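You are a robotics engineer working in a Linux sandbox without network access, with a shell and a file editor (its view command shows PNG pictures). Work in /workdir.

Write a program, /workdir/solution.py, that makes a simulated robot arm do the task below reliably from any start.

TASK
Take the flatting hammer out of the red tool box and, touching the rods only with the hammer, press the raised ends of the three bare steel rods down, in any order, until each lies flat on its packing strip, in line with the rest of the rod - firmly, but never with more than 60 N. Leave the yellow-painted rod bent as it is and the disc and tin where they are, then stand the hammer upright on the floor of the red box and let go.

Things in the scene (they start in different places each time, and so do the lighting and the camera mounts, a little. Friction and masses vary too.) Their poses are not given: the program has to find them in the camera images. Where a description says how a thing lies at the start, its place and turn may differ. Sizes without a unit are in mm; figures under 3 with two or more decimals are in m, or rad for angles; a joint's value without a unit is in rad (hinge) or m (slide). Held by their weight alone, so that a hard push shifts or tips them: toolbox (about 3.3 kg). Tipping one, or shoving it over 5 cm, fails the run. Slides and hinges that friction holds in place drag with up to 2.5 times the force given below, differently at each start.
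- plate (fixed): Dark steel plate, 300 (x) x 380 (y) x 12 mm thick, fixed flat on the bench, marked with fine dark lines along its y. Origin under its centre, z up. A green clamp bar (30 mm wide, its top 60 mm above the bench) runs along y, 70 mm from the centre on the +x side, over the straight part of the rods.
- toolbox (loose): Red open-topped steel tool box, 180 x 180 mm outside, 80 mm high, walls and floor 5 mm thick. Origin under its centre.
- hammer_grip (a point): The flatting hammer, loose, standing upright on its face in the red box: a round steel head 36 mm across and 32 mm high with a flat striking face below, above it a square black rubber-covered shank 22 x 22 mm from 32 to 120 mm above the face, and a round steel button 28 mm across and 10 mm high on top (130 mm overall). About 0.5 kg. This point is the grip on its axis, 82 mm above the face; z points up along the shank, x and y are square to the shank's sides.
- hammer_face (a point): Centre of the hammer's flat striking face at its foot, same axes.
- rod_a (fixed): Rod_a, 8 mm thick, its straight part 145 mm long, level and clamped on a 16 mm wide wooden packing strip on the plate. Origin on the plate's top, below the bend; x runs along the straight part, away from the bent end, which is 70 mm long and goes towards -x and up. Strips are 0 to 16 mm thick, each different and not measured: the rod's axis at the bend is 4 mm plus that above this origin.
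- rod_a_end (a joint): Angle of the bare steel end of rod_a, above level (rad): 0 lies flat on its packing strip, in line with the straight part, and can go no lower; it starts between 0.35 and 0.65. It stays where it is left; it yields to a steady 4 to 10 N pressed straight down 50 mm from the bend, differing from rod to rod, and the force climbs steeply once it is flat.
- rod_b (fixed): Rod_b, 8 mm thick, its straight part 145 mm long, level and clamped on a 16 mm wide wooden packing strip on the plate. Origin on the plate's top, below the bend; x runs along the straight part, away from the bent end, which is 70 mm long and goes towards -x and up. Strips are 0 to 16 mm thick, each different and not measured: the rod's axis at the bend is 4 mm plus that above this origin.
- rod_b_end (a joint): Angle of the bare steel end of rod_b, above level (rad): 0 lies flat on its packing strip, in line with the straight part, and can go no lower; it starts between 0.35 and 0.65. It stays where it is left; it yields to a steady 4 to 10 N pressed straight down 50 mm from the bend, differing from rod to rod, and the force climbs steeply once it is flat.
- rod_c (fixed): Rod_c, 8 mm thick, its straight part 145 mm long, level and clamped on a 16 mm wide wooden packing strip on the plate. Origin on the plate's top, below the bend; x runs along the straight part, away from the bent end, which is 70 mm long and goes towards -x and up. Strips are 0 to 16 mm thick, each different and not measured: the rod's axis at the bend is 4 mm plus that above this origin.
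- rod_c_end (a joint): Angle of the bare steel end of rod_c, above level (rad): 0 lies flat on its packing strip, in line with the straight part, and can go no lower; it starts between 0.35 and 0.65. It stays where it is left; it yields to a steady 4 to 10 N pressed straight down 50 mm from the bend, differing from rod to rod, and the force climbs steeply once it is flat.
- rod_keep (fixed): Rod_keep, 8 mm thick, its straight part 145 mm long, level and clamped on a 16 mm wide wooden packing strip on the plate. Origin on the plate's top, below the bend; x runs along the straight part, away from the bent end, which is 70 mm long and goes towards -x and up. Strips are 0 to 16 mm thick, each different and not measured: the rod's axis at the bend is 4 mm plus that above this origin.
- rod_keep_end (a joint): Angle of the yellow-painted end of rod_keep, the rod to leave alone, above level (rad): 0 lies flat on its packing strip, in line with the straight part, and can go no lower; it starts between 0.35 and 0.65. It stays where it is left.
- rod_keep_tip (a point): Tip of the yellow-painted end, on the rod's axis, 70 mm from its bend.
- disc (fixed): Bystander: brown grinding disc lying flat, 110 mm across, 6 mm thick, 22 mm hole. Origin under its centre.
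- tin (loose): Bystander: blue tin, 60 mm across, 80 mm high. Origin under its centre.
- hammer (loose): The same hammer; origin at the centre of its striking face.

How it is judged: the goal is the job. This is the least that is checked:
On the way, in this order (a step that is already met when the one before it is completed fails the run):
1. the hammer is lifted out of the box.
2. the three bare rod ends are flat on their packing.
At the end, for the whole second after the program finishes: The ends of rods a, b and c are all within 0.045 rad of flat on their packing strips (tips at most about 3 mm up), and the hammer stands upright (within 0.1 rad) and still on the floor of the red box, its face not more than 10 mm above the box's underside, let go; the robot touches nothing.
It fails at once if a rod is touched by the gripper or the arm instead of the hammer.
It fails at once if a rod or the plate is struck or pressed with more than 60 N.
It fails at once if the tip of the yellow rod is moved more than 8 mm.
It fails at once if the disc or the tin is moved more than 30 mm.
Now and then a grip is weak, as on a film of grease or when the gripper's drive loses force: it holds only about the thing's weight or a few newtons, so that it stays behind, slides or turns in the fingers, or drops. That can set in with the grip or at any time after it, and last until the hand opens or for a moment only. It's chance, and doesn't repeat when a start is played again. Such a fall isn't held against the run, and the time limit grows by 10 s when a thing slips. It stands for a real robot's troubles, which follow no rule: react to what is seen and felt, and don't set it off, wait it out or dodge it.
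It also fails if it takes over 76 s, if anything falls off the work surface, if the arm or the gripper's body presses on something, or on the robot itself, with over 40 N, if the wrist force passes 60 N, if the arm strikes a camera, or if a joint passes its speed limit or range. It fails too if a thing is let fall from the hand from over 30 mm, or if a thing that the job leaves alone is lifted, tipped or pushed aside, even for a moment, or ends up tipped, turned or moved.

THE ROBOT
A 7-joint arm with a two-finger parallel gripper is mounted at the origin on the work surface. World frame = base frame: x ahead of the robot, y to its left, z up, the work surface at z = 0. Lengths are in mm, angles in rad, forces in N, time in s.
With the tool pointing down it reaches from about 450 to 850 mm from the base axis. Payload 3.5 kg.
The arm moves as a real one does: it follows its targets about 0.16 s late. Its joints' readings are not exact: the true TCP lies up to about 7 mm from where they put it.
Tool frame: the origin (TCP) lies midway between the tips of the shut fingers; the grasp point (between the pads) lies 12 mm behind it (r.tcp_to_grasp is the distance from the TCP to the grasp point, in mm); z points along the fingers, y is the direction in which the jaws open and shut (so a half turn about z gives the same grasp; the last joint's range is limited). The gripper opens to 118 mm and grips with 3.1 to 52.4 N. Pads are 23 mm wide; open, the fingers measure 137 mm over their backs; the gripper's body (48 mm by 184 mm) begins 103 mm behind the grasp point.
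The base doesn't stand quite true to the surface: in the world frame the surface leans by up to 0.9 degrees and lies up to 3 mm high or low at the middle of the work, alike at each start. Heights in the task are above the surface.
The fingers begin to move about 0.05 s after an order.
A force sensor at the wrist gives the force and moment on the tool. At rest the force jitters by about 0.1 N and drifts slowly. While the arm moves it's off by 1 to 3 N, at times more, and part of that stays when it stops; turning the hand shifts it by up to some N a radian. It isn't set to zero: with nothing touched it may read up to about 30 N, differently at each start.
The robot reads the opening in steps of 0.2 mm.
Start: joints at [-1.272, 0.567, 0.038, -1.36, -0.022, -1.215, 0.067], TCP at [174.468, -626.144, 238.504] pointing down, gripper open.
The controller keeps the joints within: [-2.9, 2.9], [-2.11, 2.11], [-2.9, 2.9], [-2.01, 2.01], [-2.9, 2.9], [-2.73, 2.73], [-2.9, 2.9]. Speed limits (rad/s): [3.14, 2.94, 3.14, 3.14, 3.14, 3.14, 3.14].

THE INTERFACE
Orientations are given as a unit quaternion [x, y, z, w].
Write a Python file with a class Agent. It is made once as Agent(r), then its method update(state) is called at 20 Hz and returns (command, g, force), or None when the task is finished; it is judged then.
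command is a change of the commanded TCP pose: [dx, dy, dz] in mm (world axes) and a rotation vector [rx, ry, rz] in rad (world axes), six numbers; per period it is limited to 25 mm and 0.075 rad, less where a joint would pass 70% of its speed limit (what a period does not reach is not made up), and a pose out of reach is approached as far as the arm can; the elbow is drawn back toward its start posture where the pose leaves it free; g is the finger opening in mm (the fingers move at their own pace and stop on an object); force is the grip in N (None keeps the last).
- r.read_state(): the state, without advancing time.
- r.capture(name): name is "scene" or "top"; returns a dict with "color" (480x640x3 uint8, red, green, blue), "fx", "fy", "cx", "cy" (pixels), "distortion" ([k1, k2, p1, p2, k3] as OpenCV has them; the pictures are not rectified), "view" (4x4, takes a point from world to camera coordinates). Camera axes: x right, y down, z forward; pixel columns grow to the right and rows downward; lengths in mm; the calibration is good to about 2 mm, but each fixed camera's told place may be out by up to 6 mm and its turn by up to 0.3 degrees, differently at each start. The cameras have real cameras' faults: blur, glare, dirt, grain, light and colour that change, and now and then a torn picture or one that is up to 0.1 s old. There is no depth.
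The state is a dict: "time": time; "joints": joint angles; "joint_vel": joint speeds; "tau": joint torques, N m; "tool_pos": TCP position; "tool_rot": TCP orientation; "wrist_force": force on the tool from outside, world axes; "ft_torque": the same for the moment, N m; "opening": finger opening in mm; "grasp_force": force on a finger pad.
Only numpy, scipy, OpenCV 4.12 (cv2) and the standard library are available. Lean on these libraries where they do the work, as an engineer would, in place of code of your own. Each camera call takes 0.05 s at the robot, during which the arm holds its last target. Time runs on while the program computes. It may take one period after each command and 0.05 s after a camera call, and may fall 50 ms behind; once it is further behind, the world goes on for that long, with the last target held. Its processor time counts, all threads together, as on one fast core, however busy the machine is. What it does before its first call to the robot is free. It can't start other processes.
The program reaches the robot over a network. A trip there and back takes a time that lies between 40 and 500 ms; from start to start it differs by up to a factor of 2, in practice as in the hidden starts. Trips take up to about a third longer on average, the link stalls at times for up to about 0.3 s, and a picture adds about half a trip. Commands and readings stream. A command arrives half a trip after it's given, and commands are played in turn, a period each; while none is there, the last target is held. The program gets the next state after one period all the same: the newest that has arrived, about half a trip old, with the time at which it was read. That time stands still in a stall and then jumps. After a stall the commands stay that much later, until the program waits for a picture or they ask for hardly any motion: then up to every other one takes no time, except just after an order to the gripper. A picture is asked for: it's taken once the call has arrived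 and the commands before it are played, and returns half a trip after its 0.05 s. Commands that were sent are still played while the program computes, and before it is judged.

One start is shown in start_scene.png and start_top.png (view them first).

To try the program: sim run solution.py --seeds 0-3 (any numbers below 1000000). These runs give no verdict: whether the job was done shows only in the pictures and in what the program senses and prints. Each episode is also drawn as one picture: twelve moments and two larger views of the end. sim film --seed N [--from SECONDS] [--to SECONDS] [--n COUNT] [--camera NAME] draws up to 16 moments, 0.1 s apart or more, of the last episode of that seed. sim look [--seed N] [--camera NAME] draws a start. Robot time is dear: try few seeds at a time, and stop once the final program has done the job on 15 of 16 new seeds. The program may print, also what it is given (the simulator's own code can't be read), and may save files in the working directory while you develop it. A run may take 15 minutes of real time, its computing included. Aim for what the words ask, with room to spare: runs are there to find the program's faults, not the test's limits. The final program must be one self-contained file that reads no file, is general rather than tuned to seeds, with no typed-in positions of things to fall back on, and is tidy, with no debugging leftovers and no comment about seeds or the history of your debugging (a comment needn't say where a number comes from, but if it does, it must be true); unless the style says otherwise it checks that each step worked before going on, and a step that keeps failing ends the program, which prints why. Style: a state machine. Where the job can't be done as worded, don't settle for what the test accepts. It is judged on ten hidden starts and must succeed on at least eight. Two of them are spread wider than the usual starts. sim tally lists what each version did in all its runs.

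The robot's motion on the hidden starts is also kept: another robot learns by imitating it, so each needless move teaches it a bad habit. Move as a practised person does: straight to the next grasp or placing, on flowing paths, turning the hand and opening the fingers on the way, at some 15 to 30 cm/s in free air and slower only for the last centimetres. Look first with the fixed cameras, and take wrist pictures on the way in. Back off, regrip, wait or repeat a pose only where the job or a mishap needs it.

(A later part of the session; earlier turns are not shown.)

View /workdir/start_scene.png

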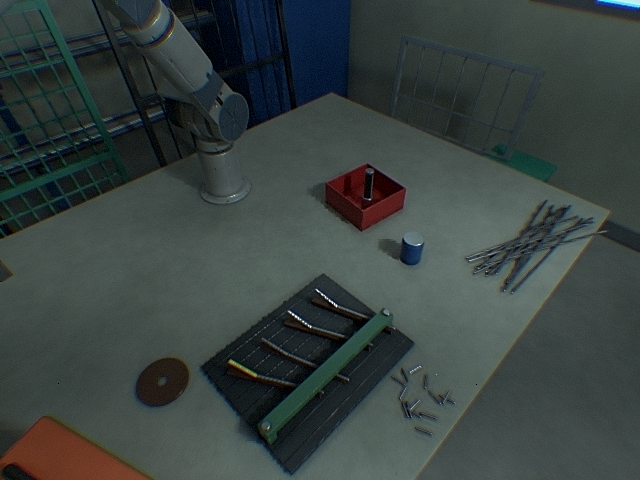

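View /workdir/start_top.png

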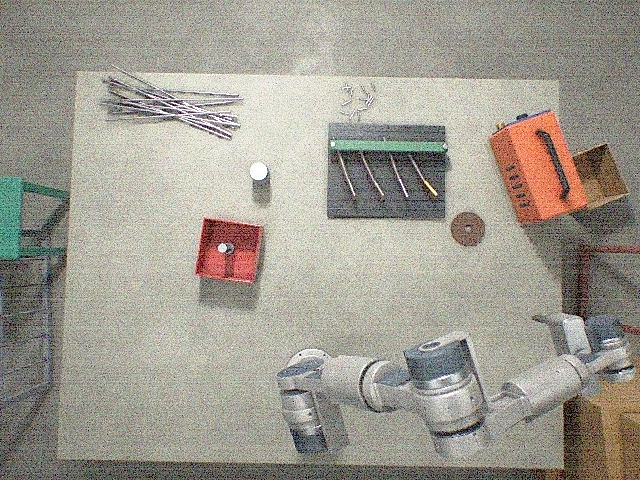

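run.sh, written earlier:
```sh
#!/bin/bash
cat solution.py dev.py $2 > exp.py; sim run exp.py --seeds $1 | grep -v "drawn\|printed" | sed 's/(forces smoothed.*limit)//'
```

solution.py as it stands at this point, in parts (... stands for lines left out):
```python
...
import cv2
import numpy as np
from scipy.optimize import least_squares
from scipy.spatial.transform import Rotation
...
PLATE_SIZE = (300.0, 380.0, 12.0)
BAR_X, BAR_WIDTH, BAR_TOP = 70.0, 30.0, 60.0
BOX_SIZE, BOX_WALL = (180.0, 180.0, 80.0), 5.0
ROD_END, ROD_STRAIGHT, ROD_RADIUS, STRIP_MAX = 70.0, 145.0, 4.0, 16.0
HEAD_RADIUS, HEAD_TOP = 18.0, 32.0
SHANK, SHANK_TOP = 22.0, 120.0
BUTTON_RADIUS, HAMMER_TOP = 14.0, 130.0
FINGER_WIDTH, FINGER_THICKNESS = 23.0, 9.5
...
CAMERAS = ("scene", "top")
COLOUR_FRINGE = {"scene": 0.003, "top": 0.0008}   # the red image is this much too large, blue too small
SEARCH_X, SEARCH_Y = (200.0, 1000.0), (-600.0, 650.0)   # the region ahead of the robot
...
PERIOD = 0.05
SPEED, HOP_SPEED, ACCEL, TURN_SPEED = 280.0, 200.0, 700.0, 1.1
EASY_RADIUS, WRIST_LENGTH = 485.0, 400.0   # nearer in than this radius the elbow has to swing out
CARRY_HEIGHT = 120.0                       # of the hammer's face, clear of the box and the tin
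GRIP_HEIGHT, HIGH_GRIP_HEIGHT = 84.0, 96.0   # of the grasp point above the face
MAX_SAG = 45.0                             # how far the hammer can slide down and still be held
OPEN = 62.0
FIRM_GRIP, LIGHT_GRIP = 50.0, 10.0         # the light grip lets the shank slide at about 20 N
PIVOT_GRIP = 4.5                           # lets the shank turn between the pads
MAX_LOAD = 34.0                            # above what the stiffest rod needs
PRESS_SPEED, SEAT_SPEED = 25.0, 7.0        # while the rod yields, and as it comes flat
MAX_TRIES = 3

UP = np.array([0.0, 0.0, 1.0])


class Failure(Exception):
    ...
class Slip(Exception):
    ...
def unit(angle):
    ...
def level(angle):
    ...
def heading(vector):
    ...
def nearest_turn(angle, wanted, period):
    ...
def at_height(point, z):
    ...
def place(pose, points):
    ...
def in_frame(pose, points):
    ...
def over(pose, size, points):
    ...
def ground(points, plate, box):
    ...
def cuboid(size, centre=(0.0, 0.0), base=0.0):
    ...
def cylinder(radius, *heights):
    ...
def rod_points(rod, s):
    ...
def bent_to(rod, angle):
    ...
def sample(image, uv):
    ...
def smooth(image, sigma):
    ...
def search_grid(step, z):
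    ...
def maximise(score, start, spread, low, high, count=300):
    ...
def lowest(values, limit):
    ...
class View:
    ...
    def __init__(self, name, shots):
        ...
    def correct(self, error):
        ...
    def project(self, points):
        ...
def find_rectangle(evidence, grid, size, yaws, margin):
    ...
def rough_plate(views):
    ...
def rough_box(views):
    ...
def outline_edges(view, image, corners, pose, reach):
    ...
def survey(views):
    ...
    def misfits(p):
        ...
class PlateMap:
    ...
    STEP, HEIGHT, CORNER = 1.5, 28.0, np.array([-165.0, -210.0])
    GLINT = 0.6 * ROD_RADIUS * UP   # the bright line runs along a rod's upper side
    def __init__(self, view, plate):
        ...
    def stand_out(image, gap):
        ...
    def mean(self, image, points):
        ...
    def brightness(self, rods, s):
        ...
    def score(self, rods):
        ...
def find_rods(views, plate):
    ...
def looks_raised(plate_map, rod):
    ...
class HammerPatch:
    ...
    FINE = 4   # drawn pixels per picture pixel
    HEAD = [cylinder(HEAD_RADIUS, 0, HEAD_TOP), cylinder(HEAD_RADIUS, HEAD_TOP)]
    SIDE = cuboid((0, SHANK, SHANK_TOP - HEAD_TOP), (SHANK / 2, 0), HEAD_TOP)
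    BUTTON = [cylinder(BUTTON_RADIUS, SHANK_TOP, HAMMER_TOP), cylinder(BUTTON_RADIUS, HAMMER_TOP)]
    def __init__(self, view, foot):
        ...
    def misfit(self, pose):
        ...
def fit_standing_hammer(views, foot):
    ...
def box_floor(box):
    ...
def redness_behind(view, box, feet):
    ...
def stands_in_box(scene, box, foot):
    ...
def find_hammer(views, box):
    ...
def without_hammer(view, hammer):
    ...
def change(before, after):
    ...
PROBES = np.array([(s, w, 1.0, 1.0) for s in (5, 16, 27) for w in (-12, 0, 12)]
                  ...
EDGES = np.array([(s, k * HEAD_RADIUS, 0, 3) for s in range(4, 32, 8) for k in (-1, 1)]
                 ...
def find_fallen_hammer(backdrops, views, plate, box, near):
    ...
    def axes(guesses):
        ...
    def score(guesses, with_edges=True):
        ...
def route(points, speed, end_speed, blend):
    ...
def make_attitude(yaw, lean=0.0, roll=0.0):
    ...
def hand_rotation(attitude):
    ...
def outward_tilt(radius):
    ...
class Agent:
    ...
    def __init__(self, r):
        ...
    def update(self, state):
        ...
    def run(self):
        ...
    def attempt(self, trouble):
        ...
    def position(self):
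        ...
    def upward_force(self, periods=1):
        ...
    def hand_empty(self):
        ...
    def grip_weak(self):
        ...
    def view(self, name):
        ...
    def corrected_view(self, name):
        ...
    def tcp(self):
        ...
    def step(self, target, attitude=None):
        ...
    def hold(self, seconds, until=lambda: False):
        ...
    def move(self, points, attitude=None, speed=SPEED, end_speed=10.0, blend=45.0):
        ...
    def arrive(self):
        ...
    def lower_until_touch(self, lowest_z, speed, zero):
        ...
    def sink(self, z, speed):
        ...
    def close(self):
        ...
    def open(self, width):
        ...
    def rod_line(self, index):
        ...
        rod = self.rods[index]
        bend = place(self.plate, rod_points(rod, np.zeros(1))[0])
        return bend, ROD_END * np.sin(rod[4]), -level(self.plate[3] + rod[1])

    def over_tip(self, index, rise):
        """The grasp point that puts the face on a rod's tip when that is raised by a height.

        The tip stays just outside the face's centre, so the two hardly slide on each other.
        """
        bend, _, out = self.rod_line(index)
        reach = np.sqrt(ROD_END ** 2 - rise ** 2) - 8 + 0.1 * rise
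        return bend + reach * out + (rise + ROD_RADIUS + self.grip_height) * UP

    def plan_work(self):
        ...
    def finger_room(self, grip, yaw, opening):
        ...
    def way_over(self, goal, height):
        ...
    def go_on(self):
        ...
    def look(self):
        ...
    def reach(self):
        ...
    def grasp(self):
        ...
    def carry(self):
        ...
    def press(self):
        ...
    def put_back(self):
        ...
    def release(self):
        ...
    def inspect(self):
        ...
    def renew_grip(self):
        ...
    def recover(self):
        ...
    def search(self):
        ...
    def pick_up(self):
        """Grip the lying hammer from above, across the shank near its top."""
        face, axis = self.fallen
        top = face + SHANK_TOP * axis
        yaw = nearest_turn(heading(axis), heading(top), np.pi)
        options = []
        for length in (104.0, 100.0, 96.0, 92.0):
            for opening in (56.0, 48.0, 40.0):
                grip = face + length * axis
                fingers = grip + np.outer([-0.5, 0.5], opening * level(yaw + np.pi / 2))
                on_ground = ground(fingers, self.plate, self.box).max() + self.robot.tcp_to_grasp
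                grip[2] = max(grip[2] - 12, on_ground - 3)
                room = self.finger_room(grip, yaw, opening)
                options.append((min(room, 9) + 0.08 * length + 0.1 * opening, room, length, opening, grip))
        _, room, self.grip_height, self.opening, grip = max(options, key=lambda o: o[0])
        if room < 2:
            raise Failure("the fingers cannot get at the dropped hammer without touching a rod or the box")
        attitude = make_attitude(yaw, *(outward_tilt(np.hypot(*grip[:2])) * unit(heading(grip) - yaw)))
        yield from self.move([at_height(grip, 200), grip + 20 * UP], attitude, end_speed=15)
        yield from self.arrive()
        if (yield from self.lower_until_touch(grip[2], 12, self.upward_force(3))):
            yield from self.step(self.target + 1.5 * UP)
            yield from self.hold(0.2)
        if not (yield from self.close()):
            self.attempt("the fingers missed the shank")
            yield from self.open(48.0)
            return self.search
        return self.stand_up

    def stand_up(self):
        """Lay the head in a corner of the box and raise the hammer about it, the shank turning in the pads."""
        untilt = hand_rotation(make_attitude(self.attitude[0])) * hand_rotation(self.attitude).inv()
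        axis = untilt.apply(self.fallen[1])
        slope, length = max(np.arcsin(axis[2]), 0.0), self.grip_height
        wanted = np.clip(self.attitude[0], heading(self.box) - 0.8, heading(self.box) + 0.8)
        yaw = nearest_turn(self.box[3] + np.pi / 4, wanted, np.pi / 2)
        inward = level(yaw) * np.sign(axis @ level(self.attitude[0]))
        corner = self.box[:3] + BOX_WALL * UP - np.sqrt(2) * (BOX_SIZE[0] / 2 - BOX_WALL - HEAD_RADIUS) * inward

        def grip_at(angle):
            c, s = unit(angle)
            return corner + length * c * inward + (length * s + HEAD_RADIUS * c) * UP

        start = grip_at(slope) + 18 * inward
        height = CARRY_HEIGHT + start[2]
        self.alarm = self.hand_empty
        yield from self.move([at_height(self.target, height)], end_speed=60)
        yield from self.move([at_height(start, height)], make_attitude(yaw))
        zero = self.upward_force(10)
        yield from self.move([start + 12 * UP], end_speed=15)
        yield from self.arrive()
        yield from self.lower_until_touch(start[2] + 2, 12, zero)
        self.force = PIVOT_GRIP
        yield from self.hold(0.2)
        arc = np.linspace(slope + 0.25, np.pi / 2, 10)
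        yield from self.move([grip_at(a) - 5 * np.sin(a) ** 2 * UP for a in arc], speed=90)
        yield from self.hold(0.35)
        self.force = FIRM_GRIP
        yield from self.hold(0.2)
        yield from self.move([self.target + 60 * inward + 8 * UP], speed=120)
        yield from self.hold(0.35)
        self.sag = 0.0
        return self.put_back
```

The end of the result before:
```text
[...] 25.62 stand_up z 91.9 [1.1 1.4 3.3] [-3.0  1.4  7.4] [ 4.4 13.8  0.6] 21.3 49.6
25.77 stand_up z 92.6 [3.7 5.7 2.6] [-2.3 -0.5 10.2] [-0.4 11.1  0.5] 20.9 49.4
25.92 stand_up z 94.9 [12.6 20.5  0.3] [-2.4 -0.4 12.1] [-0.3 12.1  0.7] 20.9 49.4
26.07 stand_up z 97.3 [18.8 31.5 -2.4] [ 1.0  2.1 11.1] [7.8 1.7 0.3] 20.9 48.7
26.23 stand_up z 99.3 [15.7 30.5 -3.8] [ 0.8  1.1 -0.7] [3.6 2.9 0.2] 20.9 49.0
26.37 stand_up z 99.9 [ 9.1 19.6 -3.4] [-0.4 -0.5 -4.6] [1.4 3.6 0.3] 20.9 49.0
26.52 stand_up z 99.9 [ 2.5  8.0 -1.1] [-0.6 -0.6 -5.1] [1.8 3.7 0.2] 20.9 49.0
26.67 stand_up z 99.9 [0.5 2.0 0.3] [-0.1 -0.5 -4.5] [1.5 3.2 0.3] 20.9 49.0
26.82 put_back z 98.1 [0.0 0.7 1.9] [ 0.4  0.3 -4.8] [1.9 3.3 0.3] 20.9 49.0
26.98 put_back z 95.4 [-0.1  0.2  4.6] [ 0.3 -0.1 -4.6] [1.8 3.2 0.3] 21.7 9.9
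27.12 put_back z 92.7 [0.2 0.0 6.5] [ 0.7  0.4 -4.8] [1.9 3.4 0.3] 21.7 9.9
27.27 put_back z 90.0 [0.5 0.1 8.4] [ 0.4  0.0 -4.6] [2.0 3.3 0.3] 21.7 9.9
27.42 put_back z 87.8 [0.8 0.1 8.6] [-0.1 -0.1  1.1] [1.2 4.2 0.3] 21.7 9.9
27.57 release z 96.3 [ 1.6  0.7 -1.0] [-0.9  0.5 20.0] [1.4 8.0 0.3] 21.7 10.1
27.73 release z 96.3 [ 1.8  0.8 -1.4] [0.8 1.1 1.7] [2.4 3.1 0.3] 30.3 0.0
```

```bash
cd /workdir; python3 - <<'E'
s=open('solution.py').read()
def rep(a,b,n=1):
    global s
    assert s.count(a)>=1,a
    s=s.replace(a,b)
rep("- 8 + 0.1 * rise","- 12 + 0.18 * rise")
rep("The tip stays just outside the face's centre, so the two hardly slide on each other.","The face follows the tip outward, a little behind it, and ends well supported by the flat rod.")
rep('''                fingers = grip + np.outer([-0.5, 0.5], opening * level(yaw + np.pi / 2))
''','''                fingers = place(np.append(grip, yaw), cuboid((FINGER_WIDTH + 8, opening + 2 * FINGER_THICKNESS, 0)))
''')
rep("grip + 20 * UP], attitude","grip + 14 * UP], attitude")
rep("lower_until_touch(grip[2], 12,","lower_until_touch(grip[2], 6,")
rep("lower_until_touch(start[2] + 2, 12,","lower_until_touch(start[2] + 2, SEAT_SPEED,")
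rep("PRESS_SPEED, SEAT_SPEED = 25.0, 7.0        # while the rod yields, and as it comes flat","PRESS_SPEED, SEAT_SPEED = 25.0, 7.0        # while a rod yields, and where a hard stop is due")
open('solution.py','w').write(s)
E
sed -n '/^class Agent/,$p' solution.py; awk 'length>120' solution.py
```

```bash
cd /workdir; (cat f_weak.py; echo "MODE=1") > ff.py; ./run.sh 103 ff.py; ./run.sh 34 f_drop.py
```

```text
class Agent:
    """Each state is a generator that yields commands and returns the next state."""

    def __init__(self, r):
        self.robot = r
        self.history = []
        self.opening, self.force = None, FIRM_GRIP
        self.target = self.attitude = None   # commanded grasp point and attitude of the hand
        self.alarm = None                    # a test that interrupts the present state with a Slip
        self.grip_height = GRIP_HEIGHT
        self.sag = 0.0                       # how much lower than thought the hammer may hang
        self.tries = {}
        self.phase = self.look
        self.commands = self.run()

    def update(self, state):
        self.state = state
        self.history.append(state)
        return next(self.commands, None)

    def run(self):
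        self.target, self.opening = self.position(), self.state["opening"]
        self.attitude = make_attitude(heading(Rotation.from_quat(self.state["tool_rot"]).apply([1, 0, 0])))
        while self.phase:
            try:
                self.phase = yield from self.phase()
            except Slip:
                self.phase = self.recover
            except Failure as why:
                print(f"Stopped in state '{self.phase.__name__}': {why}.")
                return
        print("Done: three rods pressed flat, the hammer stands in the box.")

    def attempt(self, trouble):
        """Note a trouble; too many of a kind end the program."""
        self.tries[trouble] = self.tries.get(trouble, 0) + 1
        print(f"{self.state['time']:.1f} s: {trouble}")
        if self.tries[trouble] > MAX_TRIES:
            raise Failure(f"{trouble}, again and again")

    # ------------------------------------------------------------ senses

    def position(self):
        along_fingers = Rotation.from_quat(self.state["tool_rot"]).apply(UP)
        return self.state["tool_pos"] - self.robot.tcp_to_grasp * along_fingers

    def upward_force(self, periods=1):
        return np.median([s["wrist_force"][2] for s in self.history[-periods:]])

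    def hand_empty(self):
        return self.state["opening"] < 0.6 * SHANK

    def grip_weak(self):
        return self.hand_empty() or all(s["grasp_force"] < 0.85 * FIRM_GRIP for s in self.history[-2:])

    def view(self, name):
        return View(name, [self.robot.capture(name) for _ in range(3)])

    def corrected_view(self, name):
        view = self.view(name)
        view.correct(self.camera_errors[name])
        return view

    # ------------------------------------------------------------ movements

    def tcp(self):
        return self.target + self.robot.tcp_to_grasp * hand_rotation(self.attitude).apply(UP)

    def step(self, target, attitude=None):
        """One period of motion."""
        tcp, rotation = self.tcp(), hand_rotation(self.attitude)
        self.target = np.array(target)
        if attitude is not None:
            self.attitude = np.array(attitude)
        turn = (hand_rotation(self.attitude) * rotation.inv()).as_rotvec()
        yield np.concatenate([self.tcp() - tcp, turn]), self.opening, self.force
        if self.alarm and self.alarm():
            raise Slip

    def hold(self, seconds, until=lambda: False):
        """Stay put for a time or until something is so; returns whether it is."""
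        for _ in range(round(seconds / PERIOD)):
            if until():
                return True
            yield from self.step(self.target)
        return until()

    def move(self, points, attitude=None, speed=SPEED, end_speed=10.0, blend=45.0):
        """Travel through the points in one flowing motion, turning the hand on the way."""
        start = self.attitude
        turn = np.zeros(3) if attitude is None else attitude - start
        path = route([self.target, *points], speed, end_speed, blend)
        periods = max(len(path) - 1, int(1.9 * np.linalg.norm(turn) / TURN_SPEED / PERIOD), 1)
        for share in np.arange(1, periods + 1) / periods:
            point = [np.interp(share * (len(path) - 1), np.arange(len(path)), axis) for axis in path.T]
            u = min(share / 0.8, 1.0)
            yield from self.step(point, start + turn * u * u * (3 - 2 * u))

    def arrive(self):
        """Let the arm catch up, and make up for any motion that the controller cut short."""
        goal = self.target
        while not (yield from self.hold(1.5, lambda: np.linalg.norm(self.position() - goal) < 5)):
            self.attempt("the arm stopped short of its target")
            self.target = self.position()
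            yield from self.move([goal])

    def lower_until_touch(self, lowest_z, speed, zero):
        """Sink until something pushes back, at most to a height; returns whether it did."""
        began = self.state["time"]
        while self.upward_force(2) - zero < 4.5:
            z = self.position()[2]
            if z < lowest_z + 2.5 or self.state["time"] - began > 8:
                return False
            yield from self.step(at_height(self.target, max(self.sink(z, speed), lowest_z)))
        yield from self.step(at_height(self.target, self.position()[2] + 0.5))
        return True

    def sink(self, z, speed):
        """The next target height; it never runs far ahead of the arm, also when the link stalls."""
        return max(self.target[2] - speed * PERIOD, min(self.target[2], z - 2.5 - 0.35 * speed))

    def close(self):
        """Grip firmly; returns whether the shank is between the pads."""
        self.opening, self.force = 0.0, FIRM_GRIP
        yield from self.hold(1.5, lambda: self.hand_empty() or self.state["grasp_force"] > 0.9 * FIRM_GRIP)
        yield from self.hold(0.1)
        return not self.hand_empty() and self.state["opening"] < 1.5 * SHANK

    def open(self, width):
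        self.alarm, self.opening, self.force = None, width, FIRM_GRIP
        if not (yield from self.hold(2.0, lambda: self.state["opening"] > min(width - 3, 40))):
            raise Failure("the fingers do not open")

    # ------------------------------------------------------------ plans

    def rod_line(self, index):
        """A rod's bend, the height of its tip above that and the level direction out to the tip."""
        rod = self.rods[index]
        bend = place(self.plate, rod_points(rod, np.zeros(1))[0])
        return bend, ROD_END * np.sin(rod[4]), -level(self.plate[3] + rod[1])

    def over_tip(self, index, rise):
        """The grasp point that puts the face on a rod's tip when that is raised by a height.

        The face follows the tip outward, a little behind it, and ends well supported by the flat rod.
        """
        bend, _, out = self.rod_line(index)
        reach = np.sqrt(ROD_END ** 2 - rise ** 2) - 12 + 0.18 * rise
        return bend + reach * out + (rise + ROD_RADIUS + self.grip_height) * UP

    def plan_work(self):
        """Hand attitude for pressing: jaws across the rods, leaning out if they are near the base."""
        nearest = min(np.hypot(*p[:2]) for p in [self.hammer, self.box] + [self.over_tip(i, 0) for i in self.todo])
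        return make_attitude(self.plate[3] + self.rods[:, 1].mean(), outward_tilt(nearest))

    def finger_room(self, grip, yaw, opening):
        """Least room between the open fingers at a grasp point and the box's walls, the bar or a rod."""
        along = np.linspace(-1, 1, 90)[:, None]
        half = (BOX_SIZE[0] - BOX_WALL) / 2
        rim = [place([0, 0, 0, k * np.pi / 2], along * [0, half, 0] + [half, 0, BOX_SIZE[2]]) for k in range(4)]
        bar = [along * [0, PLATE_SIZE[1] / 2, 0] + [BAR_X + x, 0, BAR_TOP] for x in (-12, 0, 12)]
        rods = rod_points(self.rods, np.linspace(-ROD_END, ROD_STRAIGHT, 70))
        things = np.vstack([place(self.box, np.vstack(rim)), place(self.plate, np.vstack([*bar, *rods]))])
        x, y, z = in_frame(np.append(grip, yaw), things).T
        gaps = [abs(x) - FINGER_WIDTH / 2, abs(abs(y) - (opening + FINGER_THICKNESS) / 2) - FINGER_THICKNESS / 2,
                -z - self.robot.tcp_to_grasp]
        return np.linalg.norm(np.maximum(gaps, 0), axis=0).min() - ROD_RADIUS

    def way_over(self, goal, height):
        """Waypoints up to a height, across and down to a goal."""
        return [at_height(self.target, height), at_height(goal, height), goal]

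    def go_on(self):
        """The next state with the hammer firmly in hand."""
        self.alarm = self.grip_weak
        return self.carry if self.todo else self.put_back

    # ------------------------------------------------------------ the usual states

    def look(self):
        views = [self.view(name) for name in CAMERAS]
        try:
            self.plate, self.box = survey(views)
            self.rods, yellow = find_rods(views, self.plate)
            self.hammer = find_hammer(views, self.box)
        except Failure as why:
            self.attempt(str(why))
            yield from self.hold(0.3)
            return self.look
        self.camera_errors = {v.name: v.error for v in views}
        self.first_sight = views, self.hammer
        self.bare = [i for i in range(4) if i != yellow]
        self.todo = sorted(self.bare, key=lambda i: np.linalg.norm(self.rod_line(i)[0] - self.box[:3]))
        self.work_attitude = self.plan_work()
        return self.reach

    def reach(self):
        """Bring the open fingers around the shank of the standing hammer."""
        foot = self.hammer[:3]
        yaw = nearest_turn(self.hammer[3], self.work_attitude[0], np.pi / 2)
        roomy = self.finger_room(foot + GRIP_HEIGHT * UP, yaw, OPEN) > 10
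        self.grip_height = GRIP_HEIGHT if roomy else HIGH_GRIP_HEIGHT
        grip = foot + self.grip_height * UP
        above = at_height(foot, np.clip(self.target[2], HAMMER_TOP + 70, HAMMER_TOP + 105))
        middle = (self.target + above) / 2
        if np.hypot(*(self.target - foot)[:2]) < 5:
            points, blend = [grip], 0
        elif np.hypot(*middle[:2]) < EASY_RADIUS and np.linalg.norm(self.target - above) > 500:
            middle[:2] = (EASY_RADIUS + 95) * unit(heading(middle))   # swing around the base
            points, blend = [middle, above, grip], (400, 60)
        else:
            points, blend = [above, grip], 60
        self.opening = OPEN
        yield from self.move(points, make_attitude(yaw, self.work_attitude[1]), blend=blend)
        yield from self.arrive()
        return self.grasp

    def grasp(self):
        if not (yield from self.close()):
            self.attempt("the fingers missed the shank")
            return self.search
        self.sag = 0.0
        return self.go_on()

    def carry(self):
        """Take the hammer to just above the next rod's tip."""
        index = self.todo[0]
        start = self.over_tip(index, self.rod_line(index)[1]) + 10 * UP
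        if over(self.plate, PLATE_SIZE, self.target):
            low, high = np.sort(in_frame(self.plate, np.array([self.target, start]))[:, 1])
            tips = rod_points(self.rods, np.array([-ROD_END]))[:, 0]
            passed = tips[(tips[:, 1] > low - 45) & (tips[:, 1] < high + 45)]
            height, speed = self.plate[2] + passed[:, 2].max() + 30, HOP_SPEED
        else:
            height, speed = CARRY_HEIGHT, SPEED
        points = self.way_over(start, height + self.grip_height)
        yield from self.move(points, self.work_attitude, speed, end_speed=PRESS_SPEED, blend=35)
        return self.press

    def press(self):
        """Follow the tip down its arc until the force climbs above the level at which the rod yields."""
        index = self.todo[0]
        rise = self.rod_line(index)[1]
        flat = stop = self.over_tip(index, 0)[2]
        deepest = flat - (self.grip_height - self.robot.tcp_to_grasp - HEAD_TOP) - 12
        zero, began = self.upward_force(12), self.state["time"]
        touched, weak, trace = False, False, []
        self.alarm = self.hand_empty   # a weak grip is renewed at the bottom, where the hammer is supported
        while True:
            z, load = self.position()[2], self.upward_force() - zero
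            weak = weak or self.grip_weak()
            if weak and not touched and z > flat + rise + 8:
                raise Slip
            if not touched and self.upward_force(2) - zero > 3:
                touched, stop = True, max(z - rise + 2, flat - 6)
            trace.append((z, load))
            yielding = [f for height, f in trace if 2 < height - z < 10]
            limit = MAX_LOAD
            if len(yielding) >= 4 and abs(z - stop) < 8:
                limit = np.clip(np.median(yielding) + 12, 22, MAX_LOAD)
            if load > limit:
                break
            if z < deepest or self.state["time"] - began > 15:
                raise Failure("the hammer finds no rod to press")
            speed = np.clip(SEAT_SPEED + 2.5 * (self.target[2] - stop - 2), SEAT_SPEED, PRESS_SPEED)
            if z < stop - 8 and load < 14:
                speed = 10   # the shank slides up through the fingers until they rest on the head
            goal = self.sink(z, speed)
            yield from self.step(at_height(self.over_tip(index, np.clip(goal - stop, 0, rise)), goal))
        yield from self.step(at_height(self.target, z + 1))
        self.rods[index] = bent_to(self.rods[index], 0)
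        self.todo.pop(0)
        slid_up = z < min(flat, stop) - 9
        if z > flat + 15:
            raise Slip   # the hammer hangs lower than it was gripped
        if slid_up or z > flat + 9:
            self.grip_height += z - flat
        if slid_up or weak:
            return self.renew_grip
        return self.go_on()

    def put_back(self):
        """Stand the hammer on the box's floor, with a light grip that limits the force."""
        inside = over(self.box, np.subtract(BOX_SIZE, 70), self.target)
        foot = at_height(self.target if inside else self.box, self.box[2] + BOX_WALL)
        self.hammer = np.append(foot, self.attitude[0])
        near_floor = foot[2] + self.grip_height + 6
        start = at_height(foot, near_floor + self.sag)
        if not inside:
            yield from self.move(self.way_over(start, CARRY_HEIGHT + self.grip_height + self.sag), end_speed=20)
        elif self.target[2] > start[2]:
            yield from self.move([start], end_speed=20)
        self.alarm, self.force = self.hand_empty, LIGHT_GRIP
        zero = self.upward_force(20)
        if self.sag and (yield from self.lower_until_touch(near_floor, 35, zero)):
            return self.release
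        can_slide = self.grip_height > HEAD_TOP + 30
        if not (yield from self.lower_until_touch(foot[2] + HEAD_TOP, 18 if can_slide else SEAT_SPEED, zero)):
            raise Failure("the hammer does not meet the box's floor")
        return self.release

    def release(self):
        yield from self.open(OPEN - 8)
        self.sag = 0.0
        if self.todo:
            self.grip_height = min(max(self.position()[2] - self.hammer[2], GRIP_HEIGHT), HIGH_GRIP_HEIGHT)
            attitude = make_attitude(self.attitude[0], self.work_attitude[1])
            yield from self.move([at_height(self.target, self.hammer[2] + self.grip_height)], attitude)
            yield from self.arrive()
            return self.grasp
        yield from self.move([at_height(self.target, self.hammer[2] + HAMMER_TOP + 45)])
        return self.inspect

    def inspect(self):
        """See that the rods lie flat and the hammer stands."""
        yield from self.hold(0.1)
        scene = self.corrected_view("scene")
        plate_map = PlateMap(scene, self.plate)
        self.todo = [i for i in self.bare if looks_raised(plate_map, self.rods[i])]
        for i in self.todo:
            self.attempt("a rod is still raised")
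            self.rods[i] = bent_to(self.rods[i], 0.6)
        if not stands_in_box(scene, self.box, self.hammer[:3]):
            self.attempt("the hammer does not stand")
            return self.search
        return self.reach if self.todo else None

    # ------------------------------------------------------------ states after a mishap

    def renew_grip(self):
        """Open a little and grip again while the hammer stands on the flattened rod."""
        self.attempt("the hammer slid while pressing")
        yield from self.move([self.target + 2.5 * UP])
        yield from self.hold(0.4)
        yield from self.open(SHANK + 9)
        if not (yield from self.close()):
            return self.search
        return self.go_on()

    def recover(self):
        """Stop and feel what is left of the grip; a hammer still held is stood in the box to grip it anew."""
        self.alarm = None
        if not (yield from self.hold(0.3, self.hand_empty)):
            self.attempt("the grip gave way")
            self.alarm, self.sag = self.hand_empty, MAX_SAG
            return self.put_back
        self.attempt("the hammer left the hand")
        return self.search

    def search(self):
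        """Find the hammer that left the hand."""
        self.alarm, self.opening = None, OPEN
        near = self.position()
        if over(self.box, np.add(BOX_SIZE, 120), near):
            yield from self.move([at_height(self.target, max(self.target[2], HAMMER_TOP + 70))])
            yield from self.hold(0.2)
            if stands_in_box(self.corrected_view("scene"), self.box, self.hammer[:3]):
                return self.reach if self.todo else self.inspect
        # Swing out of the top camera's way, to the side on which the arm hides the least.
        aside = heading(near) + (0.7 if near[1] < 120 else -0.9)
        yield from self.move([at_height(self.target, 260), at_height(560 * level(aside), 260)], make_attitude(aside))
        yield from self.hold(0.2)
        views = [self.corrected_view(name) for name in CAMERAS]
        first_views, first_hammer = self.first_sight
        backdrops = [without_hammer(v, first_hammer) for v in first_views]
        face, axis = find_fallen_hammer(backdrops, views, self.plate, self.box, near)
        if axis[2] < 0.95:
            self.fallen = face, axis
            return self.pick_up
        foot = face + HAMMER_TOP / 2 * axis
        self.hammer = fit_standing_hammer(views, at_height(foot, ground(foot, self.plate, self.box)))
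        if not self.todo and over(self.box, BOX_SIZE, foot):
            return self.inspect
        return self.reach

    def pick_up(self):
        """Grip the lying hammer from above, across the shank near its top."""
        face, axis = self.fallen
        top = face + SHANK_TOP * axis
        yaw = nearest_turn(heading(axis), heading(top), np.pi)
        options = []
        for length in (104.0, 100.0, 96.0, 92.0):
            for opening in (56.0, 48.0, 40.0):
                grip = face + length * axis
                fingers = place(np.append(grip, yaw), cuboid((FINGER_WIDTH + 8, opening + 2 * FINGER_THICKNESS, 0)))
                on_ground = ground(fingers, self.plate, self.box).max() + self.robot.tcp_to_grasp
                grip[2] = max(grip[2] - 12, on_ground - 3)
                room = self.finger_room(grip, yaw, opening)
                options.append((min(room, 9) + 0.08 * length + 0.1 * opening, room, length, opening, grip))
        _, room, self.grip_height, self.opening, grip = max(options, key=lambda o: o[0])
        if room < 2:
            raise Failure("the fingers cannot get at the dropped hammer without touching a rod or the box")
        attitude = make_attitude(yaw, *(outward_tilt(np.hypot(*grip[:2])) * unit(heading(grip) - yaw)))
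        yield from self.move([at_height(grip, 200), grip + 14 * UP], attitude, end_speed=15)
        yield from self.arrive()
        if (yield from self.lower_until_touch(grip[2], 6, self.upward_force(3))):
            yield from self.step(self.target + 1.5 * UP)
            yield from self.hold(0.2)
        if not (yield from self.close()):
            self.attempt("the fingers missed the shank")
            yield from self.open(48.0)
            return self.search
        return self.stand_up

    def stand_up(self):
        """Lay the head in a corner of the box and raise the hammer about it, the shank turning in the pads."""
        untilt = hand_rotation(make_attitude(self.attitude[0])) * hand_rotation(self.attitude).inv()
        axis = untilt.apply(self.fallen[1])
        slope, length = max(np.arcsin(axis[2]), 0.0), self.grip_height
        wanted = np.clip(self.attitude[0], heading(self.box) - 0.8, heading(self.box) + 0.8)
        yaw = nearest_turn(self.box[3] + np.pi / 4, wanted, np.pi / 2)
        inward = level(yaw) * np.sign(axis @ level(self.attitude[0]))
        corner = self.box[:3] + BOX_WALL * UP - np.sqrt(2) * (BOX_SIZE[0] / 2 - BOX_WALL - HEAD_RADIUS) * inward

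        def grip_at(angle):
            c, s = unit(angle)
            return corner + length * c * inward + (length * s + HEAD_RADIUS * c) * UP

        start = grip_at(slope) + 18 * inward
        height = CARRY_HEIGHT + start[2]
        self.alarm = self.hand_empty
        yield from self.move([at_height(self.target, height)], end_speed=60)
        yield from self.move([at_height(start, height)], make_attitude(yaw))
        zero = self.upward_force(10)
        yield from self.move([start + 12 * UP], end_speed=15)
        yield from self.arrive()
        yield from self.lower_until_touch(start[2] + 2, SEAT_SPEED, zero)
        self.force = PIVOT_GRIP
        yield from self.hold(0.2)
        arc = np.linspace(slope + 0.25, np.pi / 2, 10)
        yield from self.move([grip_at(a) - 5 * np.sin(a) ** 2 * UP for a in arc], speed=90)
        yield from self.hold(0.35)
        self.force = FIRM_GRIP
        yield from self.hold(0.2)
        yield from self.move([self.target + 60 * inward + 8 * UP], speed=120)
        yield from self.hold(0.35)
        self.sag = 0.0
        return self.put_back
    return sample(red, view.project(feet[:, None] + shank)) / np.median(sample(red, view.project(box_floor(box) + 60 * UP)))
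```

```text
seed 103: ran (31.62 s, 0.37 s of it while the program computed)
  peaks : {'wrist_N': 45.27, 'joint_speed': 0.25}
    fault at 14.4
    20.2 s: the hammer slid while pressing
    Done: three rods pressed flat, the hammer stands in the box.
    logs/p34362.pkl reach 0.0 grasp 5.8 carry 6.5 press 8.7 carry 11.6 press 12.7 renew_grip 20.2 carry 21.0 press 22.0 put_back 24.7 release 28.6 inspect 29.8 end 29.9
    lean 0.07 j3 0.36 j4 2.00 j7 0.95 grip 44
1 run
seed 34: ran (51.91 s, 0.78 s of it while the program computed)
  peaks : {'wrist_N': 32.47, 'joint_speed': 0.21}
    9.4 s: the grip gave way
    9.5 s: the hammer left the hand
    fallen [[482.77, 216.17, 21.76], [-0.61, -0.79, -0.1]]
    Done: three rods pressed flat, the hammer stands in the box.
    logs/p38364.pkl reach 0.0 grasp 6.8 carry 7.5 recover 9.2 put_back 9.4 search 9.5 pick_up 12.0 stand_up 19.2 put_back 27.8 release 28.6 grasp 29.3 carry 29.8 press 32.7 carry 36.1 press 37.1 carry 40.4 press 41.4 put_back 44.4 release 48.9 inspect 49.9 end 50.0
    lean 0.00 j3 0.43 j4 2.00 j7 0.91 grip 96
1 run
```

```bash
cd /workdir; cat > t11.py <<'E'
import pickle,glob,time,solution
from solution import *
np.set_printoptions(suppress=True,precision=2,linewidth=220)
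S=[]
for f in sorted(glob.glob('data/g*.pkl')):
    d=pickle.load(open(f,'rb'));S.append((f,d['scene']+d['top']))
for f in sorted(glob.glob('logs/*.shots')): S.append((f,pickle.load(open(f,'rb'))))
D=[];T=[]
for f,sh in S:
    V=[View('scene',sh[:3]),View('top',sh[3:6])]
    pl,bx=survey(V);rods,y=find_rods(V,pl)
    Y=rod_points(rods[y],np.linspace(-70,0,30))[:,:2]
    D.append(min(np.linalg.norm(rod_points(bent_to(r,0),np.array([-48.,-53,-58]))[:,None,:2]-Y,axis=-1).min() for i,r in enumerate(rods) if i!=y))
    if len(sh)>=9:
        A=View('scene',sh[-3:]);A.correct(V[0].error);an=np.arange(-.15,.8,.01)
        def best(v,r):
            sc=PlateMap(v,pl).brightness(bent_to(np.tile(r,(len(an),1)),an),np.linspace(-68,-25,14));return an[sc.argmax()]
        print(f,'yellow %.2f -> %.2f'%(best(V[0],rods[y]),best(A,rods[y])),'bare',np.array([best(A,r) for i,r in enumerate(rods) if i!=y]))
print(np.sort(D).round())
E
python3 t11.py
```

```text
logs/p32021.pkl.shots yellow 0.63 -> 0.63 bare [-0.04 -0.01  0.02]
logs/p32509.pkl.shots yellow 0.41 -> 0.41 bare [-0.03  0.   -0.01]
logs/p33257.pkl.shots yellow 0.32 -> 0.30 bare [ 0.    0.   -0.02]
logs/p33646.pkl.shots yellow 0.51 -> 0.51 bare [-0.01 -0.01 -0.01]
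logs/p33713.pkl.shots yellow 0.45 -> 0.45 bare [ 0.01 -0.01  0.01]
logs/p34362.pkl.shots yellow 0.50 -> 0.49 bare [0.02 0.   0.  ]
logs/p34525.pkl.shots yellow 0.60 -> 0.60 bare [0.   0.01 0.  ]
logs/p35225.pkl.shots yellow 0.63 -> 0.63 bare [-0.01  0.02 -0.01]
logs/p35697.pkl.shots yellow 0.47 -> 0.47 bare [0.02 0.01 0.03]
logs/p35761.pkl.shots yellow 0.46 -> 0.46 bare [-0.06 -0.01  0.  ]
logs/p35966.pkl.shots yellow 0.43 -> 0.43 bare [ 0.04 -0.02  0.  ]
logs/p36091.pkl.shots yellow 0.46 -> 0.46 bare [0.01 0.02 0.02]
logs/p36178.pkl.shots yellow 0.44 -> 0.44 bare [0.01 0.01 0.  ]
logs/p36333.pkl.shots yellow 0.36 -> 0.36 bare [-0.01  0.01  0.  ]
logs/p36779.pkl.shots yellow 0.44 -> 0.44 bare [0.01 0.01 0.01]
logs/p38364.pkl.shots yellow 0.46 -> 0.46 bare [ 0.   -0.01  0.01]
[55. 55. 56. 56. 57. 61. 62. 62. 62. 62. 63. 64. 64. 64. 65. 65. 65. 66. 67. 68. 68. 70. 71. 72. 72. 72. 73. 73. 74. 75. 75. 75. 75. 76. 77. 78. 79. 79. 80. 81.]
```

```bash
cd /workdir; python3 - <<'E'
s=open('solution.py').read()
def rep(a,b,n=1):
    global s
    assert s.count(a)>=1,a
    s=s.replace(a,b)
rep('''    return sample(red, view.project(feet[:, None] + shank)) / np.median(sample(red, view.project(box_floor(box) + 60 * UP)))
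''','''    full = np.median(sample(red, view.project(box_floor(box) + 60 * UP)))
    return sample(red, view.project(feet[:, None] + shank)) / full
''')
rep('''                touched, stop = True, max(z - rise + 2, flat - 6)
''','''                touched, stop = True, max(z - rise + 2, flat - 6)
            elif touched and z > flat + rise and self.upward_force(3) - zero < 1:
                touched, stop = False, flat   # it was only a jolt of the sensor
''')
rep('''        flat = stop = self.over_tip(index, 0)[2]
''','''        flat = stop = self.over_tip(index, 0)[2]   # the final height as seen, and as expected from the first touch
''')
open('solution.py','w').write(s)
E
awk 'length>120' solution.py; md5sum solution.py; sim run solution.py --seeds 5000-5007 | grep -v "printed"| sed 's/(forces smoothed.*limit)//'
```

```bash
cd /workdir; sim run solution.py --seeds 5008-5015 | grep -v "printed"| sed 's/(forces smoothed.*limit)//'
```

```text
75745888a2aa717af11c88ec8195b7be  solution.py
seed 5000: ran (28.96 s, 0.41 s of it while the program computed)
  peaks : {'wrist_N': 28.32, 'joint_speed': 0.18}
    Done: three rods pressed flat, the hammer stands in the box.
seed 5001: ran (28.64 s, 0.41 s of it while the program computed)
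  peaks : {'wrist_N': 28.25, 'joint_speed': 0.18}
    Done: three rods pressed flat, the hammer stands in the box.
seed 5002: ran (28.01 s, 0.41 s of it while the program computed)
  peaks : {'wrist_N': 30.87, 'joint_speed': 0.19}
    Done: three rods pressed flat, the hammer stands in the box.
seed 5003: ran (29.17 s, 0.41 s of it while the program computed)
  peaks : {'wrist_N': 26.46, 'joint_speed': 0.16}
    Done: three rods pressed flat, the hammer stands in the box.
seed 5004: ran (28.88 s, 0.4 s of it while the program computed)
  peaks : {'wrist_N': 27.18, 'joint_speed': 0.2}
    Done: three rods pressed flat, the hammer stands in the box.
seed 5005: ran (27.82 s, 0.39 s of it while the program computed)
  peaks : {'wrist_N': 29.12, 'joint_speed': 0.2}
    Done: three rods pressed flat, the hammer stands in the box.
seed 5006: ran (30.56 s, 0.4 s of it while the program computed)
  peaks : {'wrist_N': 30.94, 'joint_speed': 0.3}
    Done: three rods pressed flat, the hammer stands in the box.
seed 5007: ran (28.5 s, 0.4 s of it while the program computed)
  peaks : {'wrist_N': 32.78, 'joint_speed': 0.2}
    Done: three rods pressed flat, the hammer stands in the box.
seed 5000 drawn, picture: /workdir/pics/film_103_5000.png
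seed 5001 drawn, picture: /workdir/pics/film_103_5001.png
seed 5002 drawn, picture: /workdir/pics/film_103_5002.png
seed 5003 drawn, picture: /workdir/pics/film_103_5003.png
seed 5004 drawn, picture: /workdir/pics/film_103_5004.png
seed 5005 drawn, picture: /workdir/pics/film_103_5005.png
seed 5006 drawn, picture: /workdir/pics/film_103_5006.png
seed 5007 drawn, picture: /workdir/pics/film_103_5007.png
8 run
```

```text
seed 5008: ran (30.82 s, 0.41 s of it while the program computed)
  peaks : {'wrist_N': 34.75, 'joint_speed': 0.34}
    Done: three rods pressed flat, the hammer stands in the box.
seed 5009: ran (30.01 s, 0.42 s of it while the program computed)
  peaks : {'wrist_N': 29.02, 'joint_speed': 0.29}
    Done: three rods pressed flat, the hammer stands in the box.
seed 5010: ran (28.62 s, 0.42 s of it while the program computed)
  peaks : {'wrist_N': 27.34, 'joint_speed': 0.18}
    Done: three rods pressed flat, the hammer stands in the box.
seed 5011: ran (28.48 s, 0.44 s of it while the program computed)
  peaks : {'wrist_N': 34.2, 'joint_speed': 0.2}
    Done: three rods pressed flat, the hammer stands in the box.
seed 5012: ran (27.38 s, 0.44 s of it while the program computed)
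  peaks : {'wrist_N': 30.05, 'joint_speed': 0.2}
    Done: three rods pressed flat, the hammer stands in the box.
seed 5013: ran (31.36 s, 0.41 s of it while the program computed)
  peaks : {'wrist_N': 35.24, 'joint_speed': 0.19}
    Done: three rods pressed flat, the hammer stands in the box.
seed 5014: ran (25.39 s, 0.39 s of it while the program computed)
  peaks : {'wrist_N': 34.63, 'joint_speed': 0.33}
    Done: three rods pressed flat, the hammer stands in the box.
seed 5015: ran (25.73 s, 0.41 s of it while the program computed)
  peaks : {'wrist_N': 30.85, 'joint_speed': 0.33}
    Done: three rods pressed flat, the hammer stands in the box.
seed 5008 drawn, picture: /workdir/pics/film_111_5008.png
seed 5009 drawn, picture: /workdir/pics/film_111_5009.png
seed 5010 drawn, picture: /workdir/pics/film_111_5010.png
seed 5011 drawn, picture: /workdir/pics/film_111_5011.png
seed 5012 drawn, picture: /workdir/pics/film_111_5012.png
seed 5013 drawn, picture: /workdir/pics/film_111_5013.png
seed 5014 drawn, picture: /workdir/pics/film_111_5014.png
seed 5015 drawn, picture: /workdir/pics/film_111_5015.png
8 run
```

```bash
cd /workdir; python3 - <<'E'
import cv2,glob,numpy as np
F=sorted(glob.glob('pics/film_*_50??.png'),key=lambda f:f[-8:])
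T=[cv2.resize(cv2.imread(f)[790:1110,700:1080],None,fx=1.3,fy=1.3,interpolation=cv2.INTER_CUBIC) for f in F]
cv2.imwrite('pics/r.png',np.vstack([np.hstack(T[i*4:i*4+4]) for i in range(4)]))
E
sim tally | tail -8; grep -n -i "seed\|debug\|DBG\|open(" solution.py
```

View /workdir/pics/r.png

```text
version 15, exp.py: 1 runs, on seeds 105; peak wrist force 33 N, highest fall 0 mm, largest shift of a thing to be left alone 0 mm
version 16, exp.py: 1 runs, on seeds 107; peak wrist force 32 N, highest fall 0 mm, largest shift of a thing to be left alone 0 mm
version 17, exp.py: 2 runs, on seeds 100,108; peak wrist force 38 N, highest fall 0 mm, largest shift of a thing to be left alone 0 mm
version 18, exp.py: 2 runs, on seeds 103,109; peak wrist force 39 N, highest fall 3 mm, largest shift of a thing to be left alone 0 mm
version 19, exp.py: 4 runs, on seeds 32-35; peak wrist force 48 N, highest fall 104 mm, largest shift of a thing to be left alone 0 mm
version 20, exp.py: 1 runs, on seeds 103; peak wrist force 45 N, highest fall 0 mm, largest shift of a thing to be left alone 0 mm
version 21, exp.py: 1 runs, on seeds 34; peak wrist force 32 N, highest fall 103 mm, largest shift of a thing to be left alone 0 mm
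version 22, solution.py as it stands: 16 runs, on seeds 5000-5015; peak wrist force 35 N, highest fall 0 mm, largest shift of a thing to be left alone 0 mm
718:    def open(self, width):
894:        yield from self.open(OPEN - 8)
926:        yield from self.open(SHANK + 9)
992:            yield from self.open(48.0)
```

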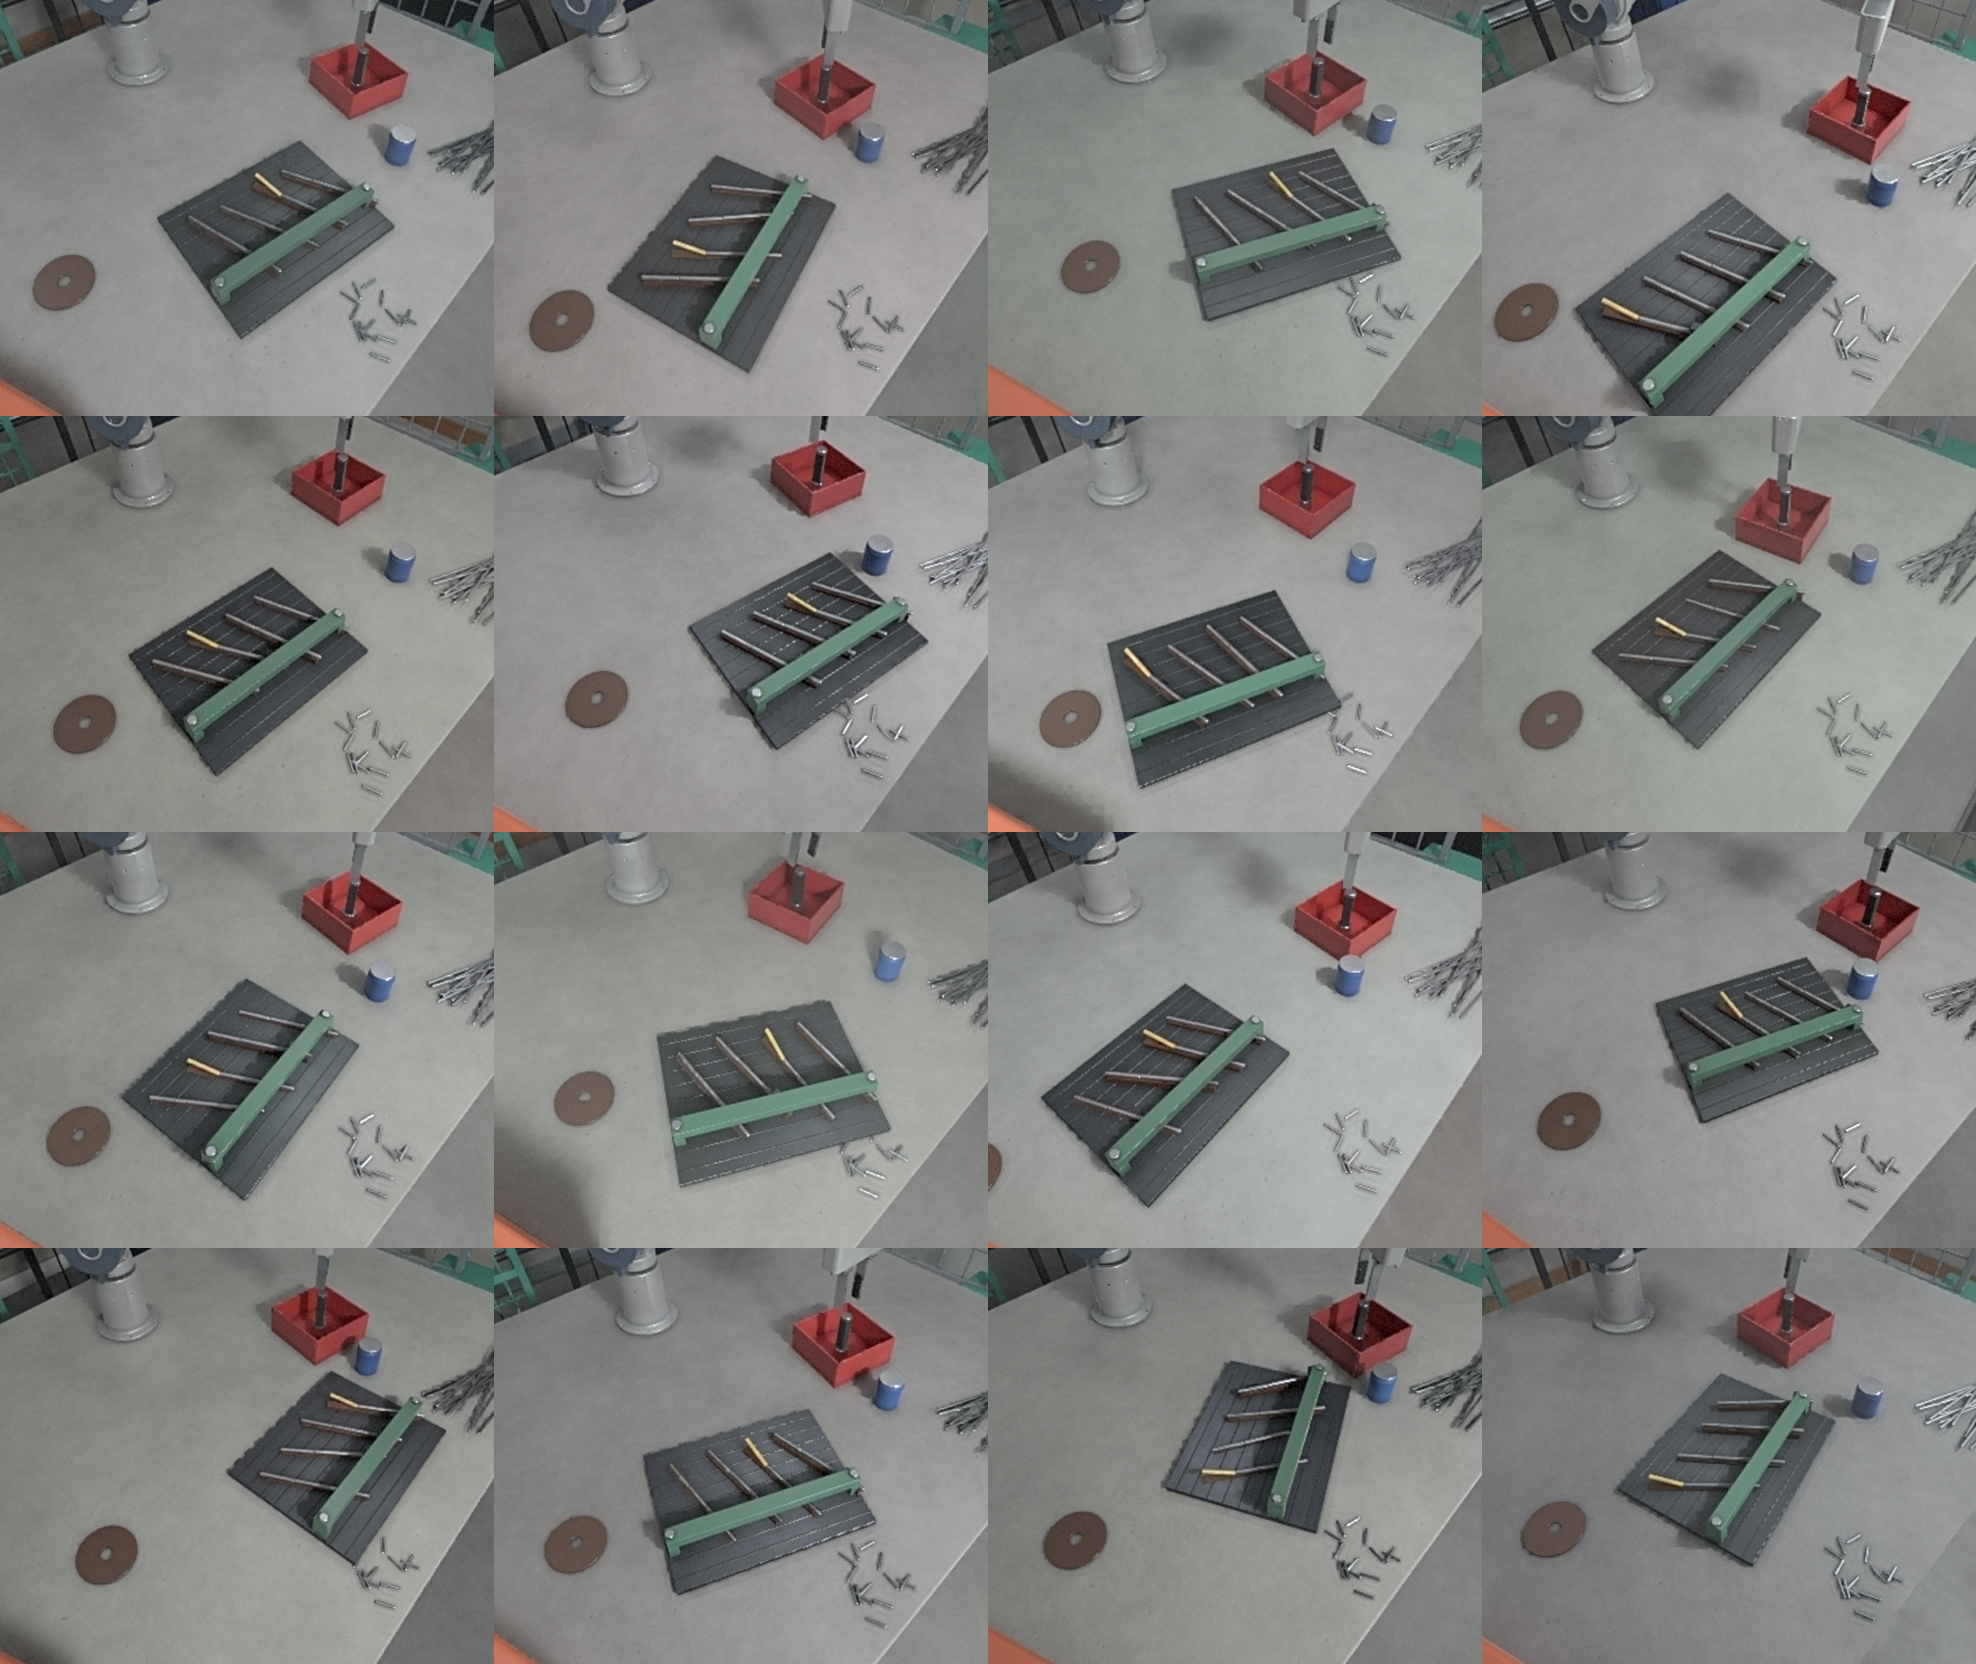

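```bash
cd /workdir; sim tally | cut -c1-190; mkdir -p dev; for f in *.py *.sh *.pkl data drops logs; do [ $f = solution.py ] || mv $f dev/; done; rm -rf __pycache__; md5sum solution.py; ls
```

```text
versions 1-10: 67 runs
version 11, exp.py: 12 runs, on seeds 100-111; peak wrist force 34 N, highest fall 0 mm, largest shift of a thing to be left alone 0 mm
version 12, exp.py: 1 runs, on seeds 100; peak wrist force 60 N, highest fall 0 mm, largest shift of a thing to be left alone 0 mm
version 13, exp.py: 2 runs, on seeds 101,103; peak wrist force 43 N, highest fall 0 mm, largest shift of a thing to be left alone 0 mm
version 14, exp.py: 1 runs, on seeds 104; peak wrist force 28 N, highest fall 0 mm, largest shift of a thing to be left alone 0 mm
version 15, exp.py: 1 runs, on seeds 105; peak wrist force 33 N, highest fall 0 mm, largest shift of a thing to be left alone 0 mm
version 16, exp.py: 1 runs, on seeds 107; peak wrist force 32 N, highest fall 0 mm, largest shift of a thing to be left alone 0 mm
version 17, exp.py: 2 runs, on seeds 100,108; peak wrist force 38 N, highest fall 0 mm, largest shift of a thing to be left alone 0 mm
version 18, exp.py: 2 runs, on seeds 103,109; peak wrist force 39 N, highest fall 3 mm, largest shift of a thing to be left alone 0 mm
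version 19, exp.py: 4 runs, on seeds 32-35; peak wrist force 48 N, highest fall 104 mm, largest shift of a thing to be left alone 0 mm
version 20, exp.py: 1 runs, on seeds 103; peak wrist force 45 N, highest fall 0 mm, largest shift of a thing to be left alone 0 mm
version 21, exp.py: 1 runs, on seeds 34; peak wrist force 32 N, highest fall 103 mm, largest shift of a thing to be left alone 0 mm
version 22, solution.py as it stands: 16 runs, on seeds 5000-5015; peak wrist force 35 N, highest fall 0 mm, largest shift of a thing to be left alone 0 mm
75745888a2aa717af11c88ec8195b7be  solution.py
dev
pics
solution.py
start_scene.png
start_top.png
```

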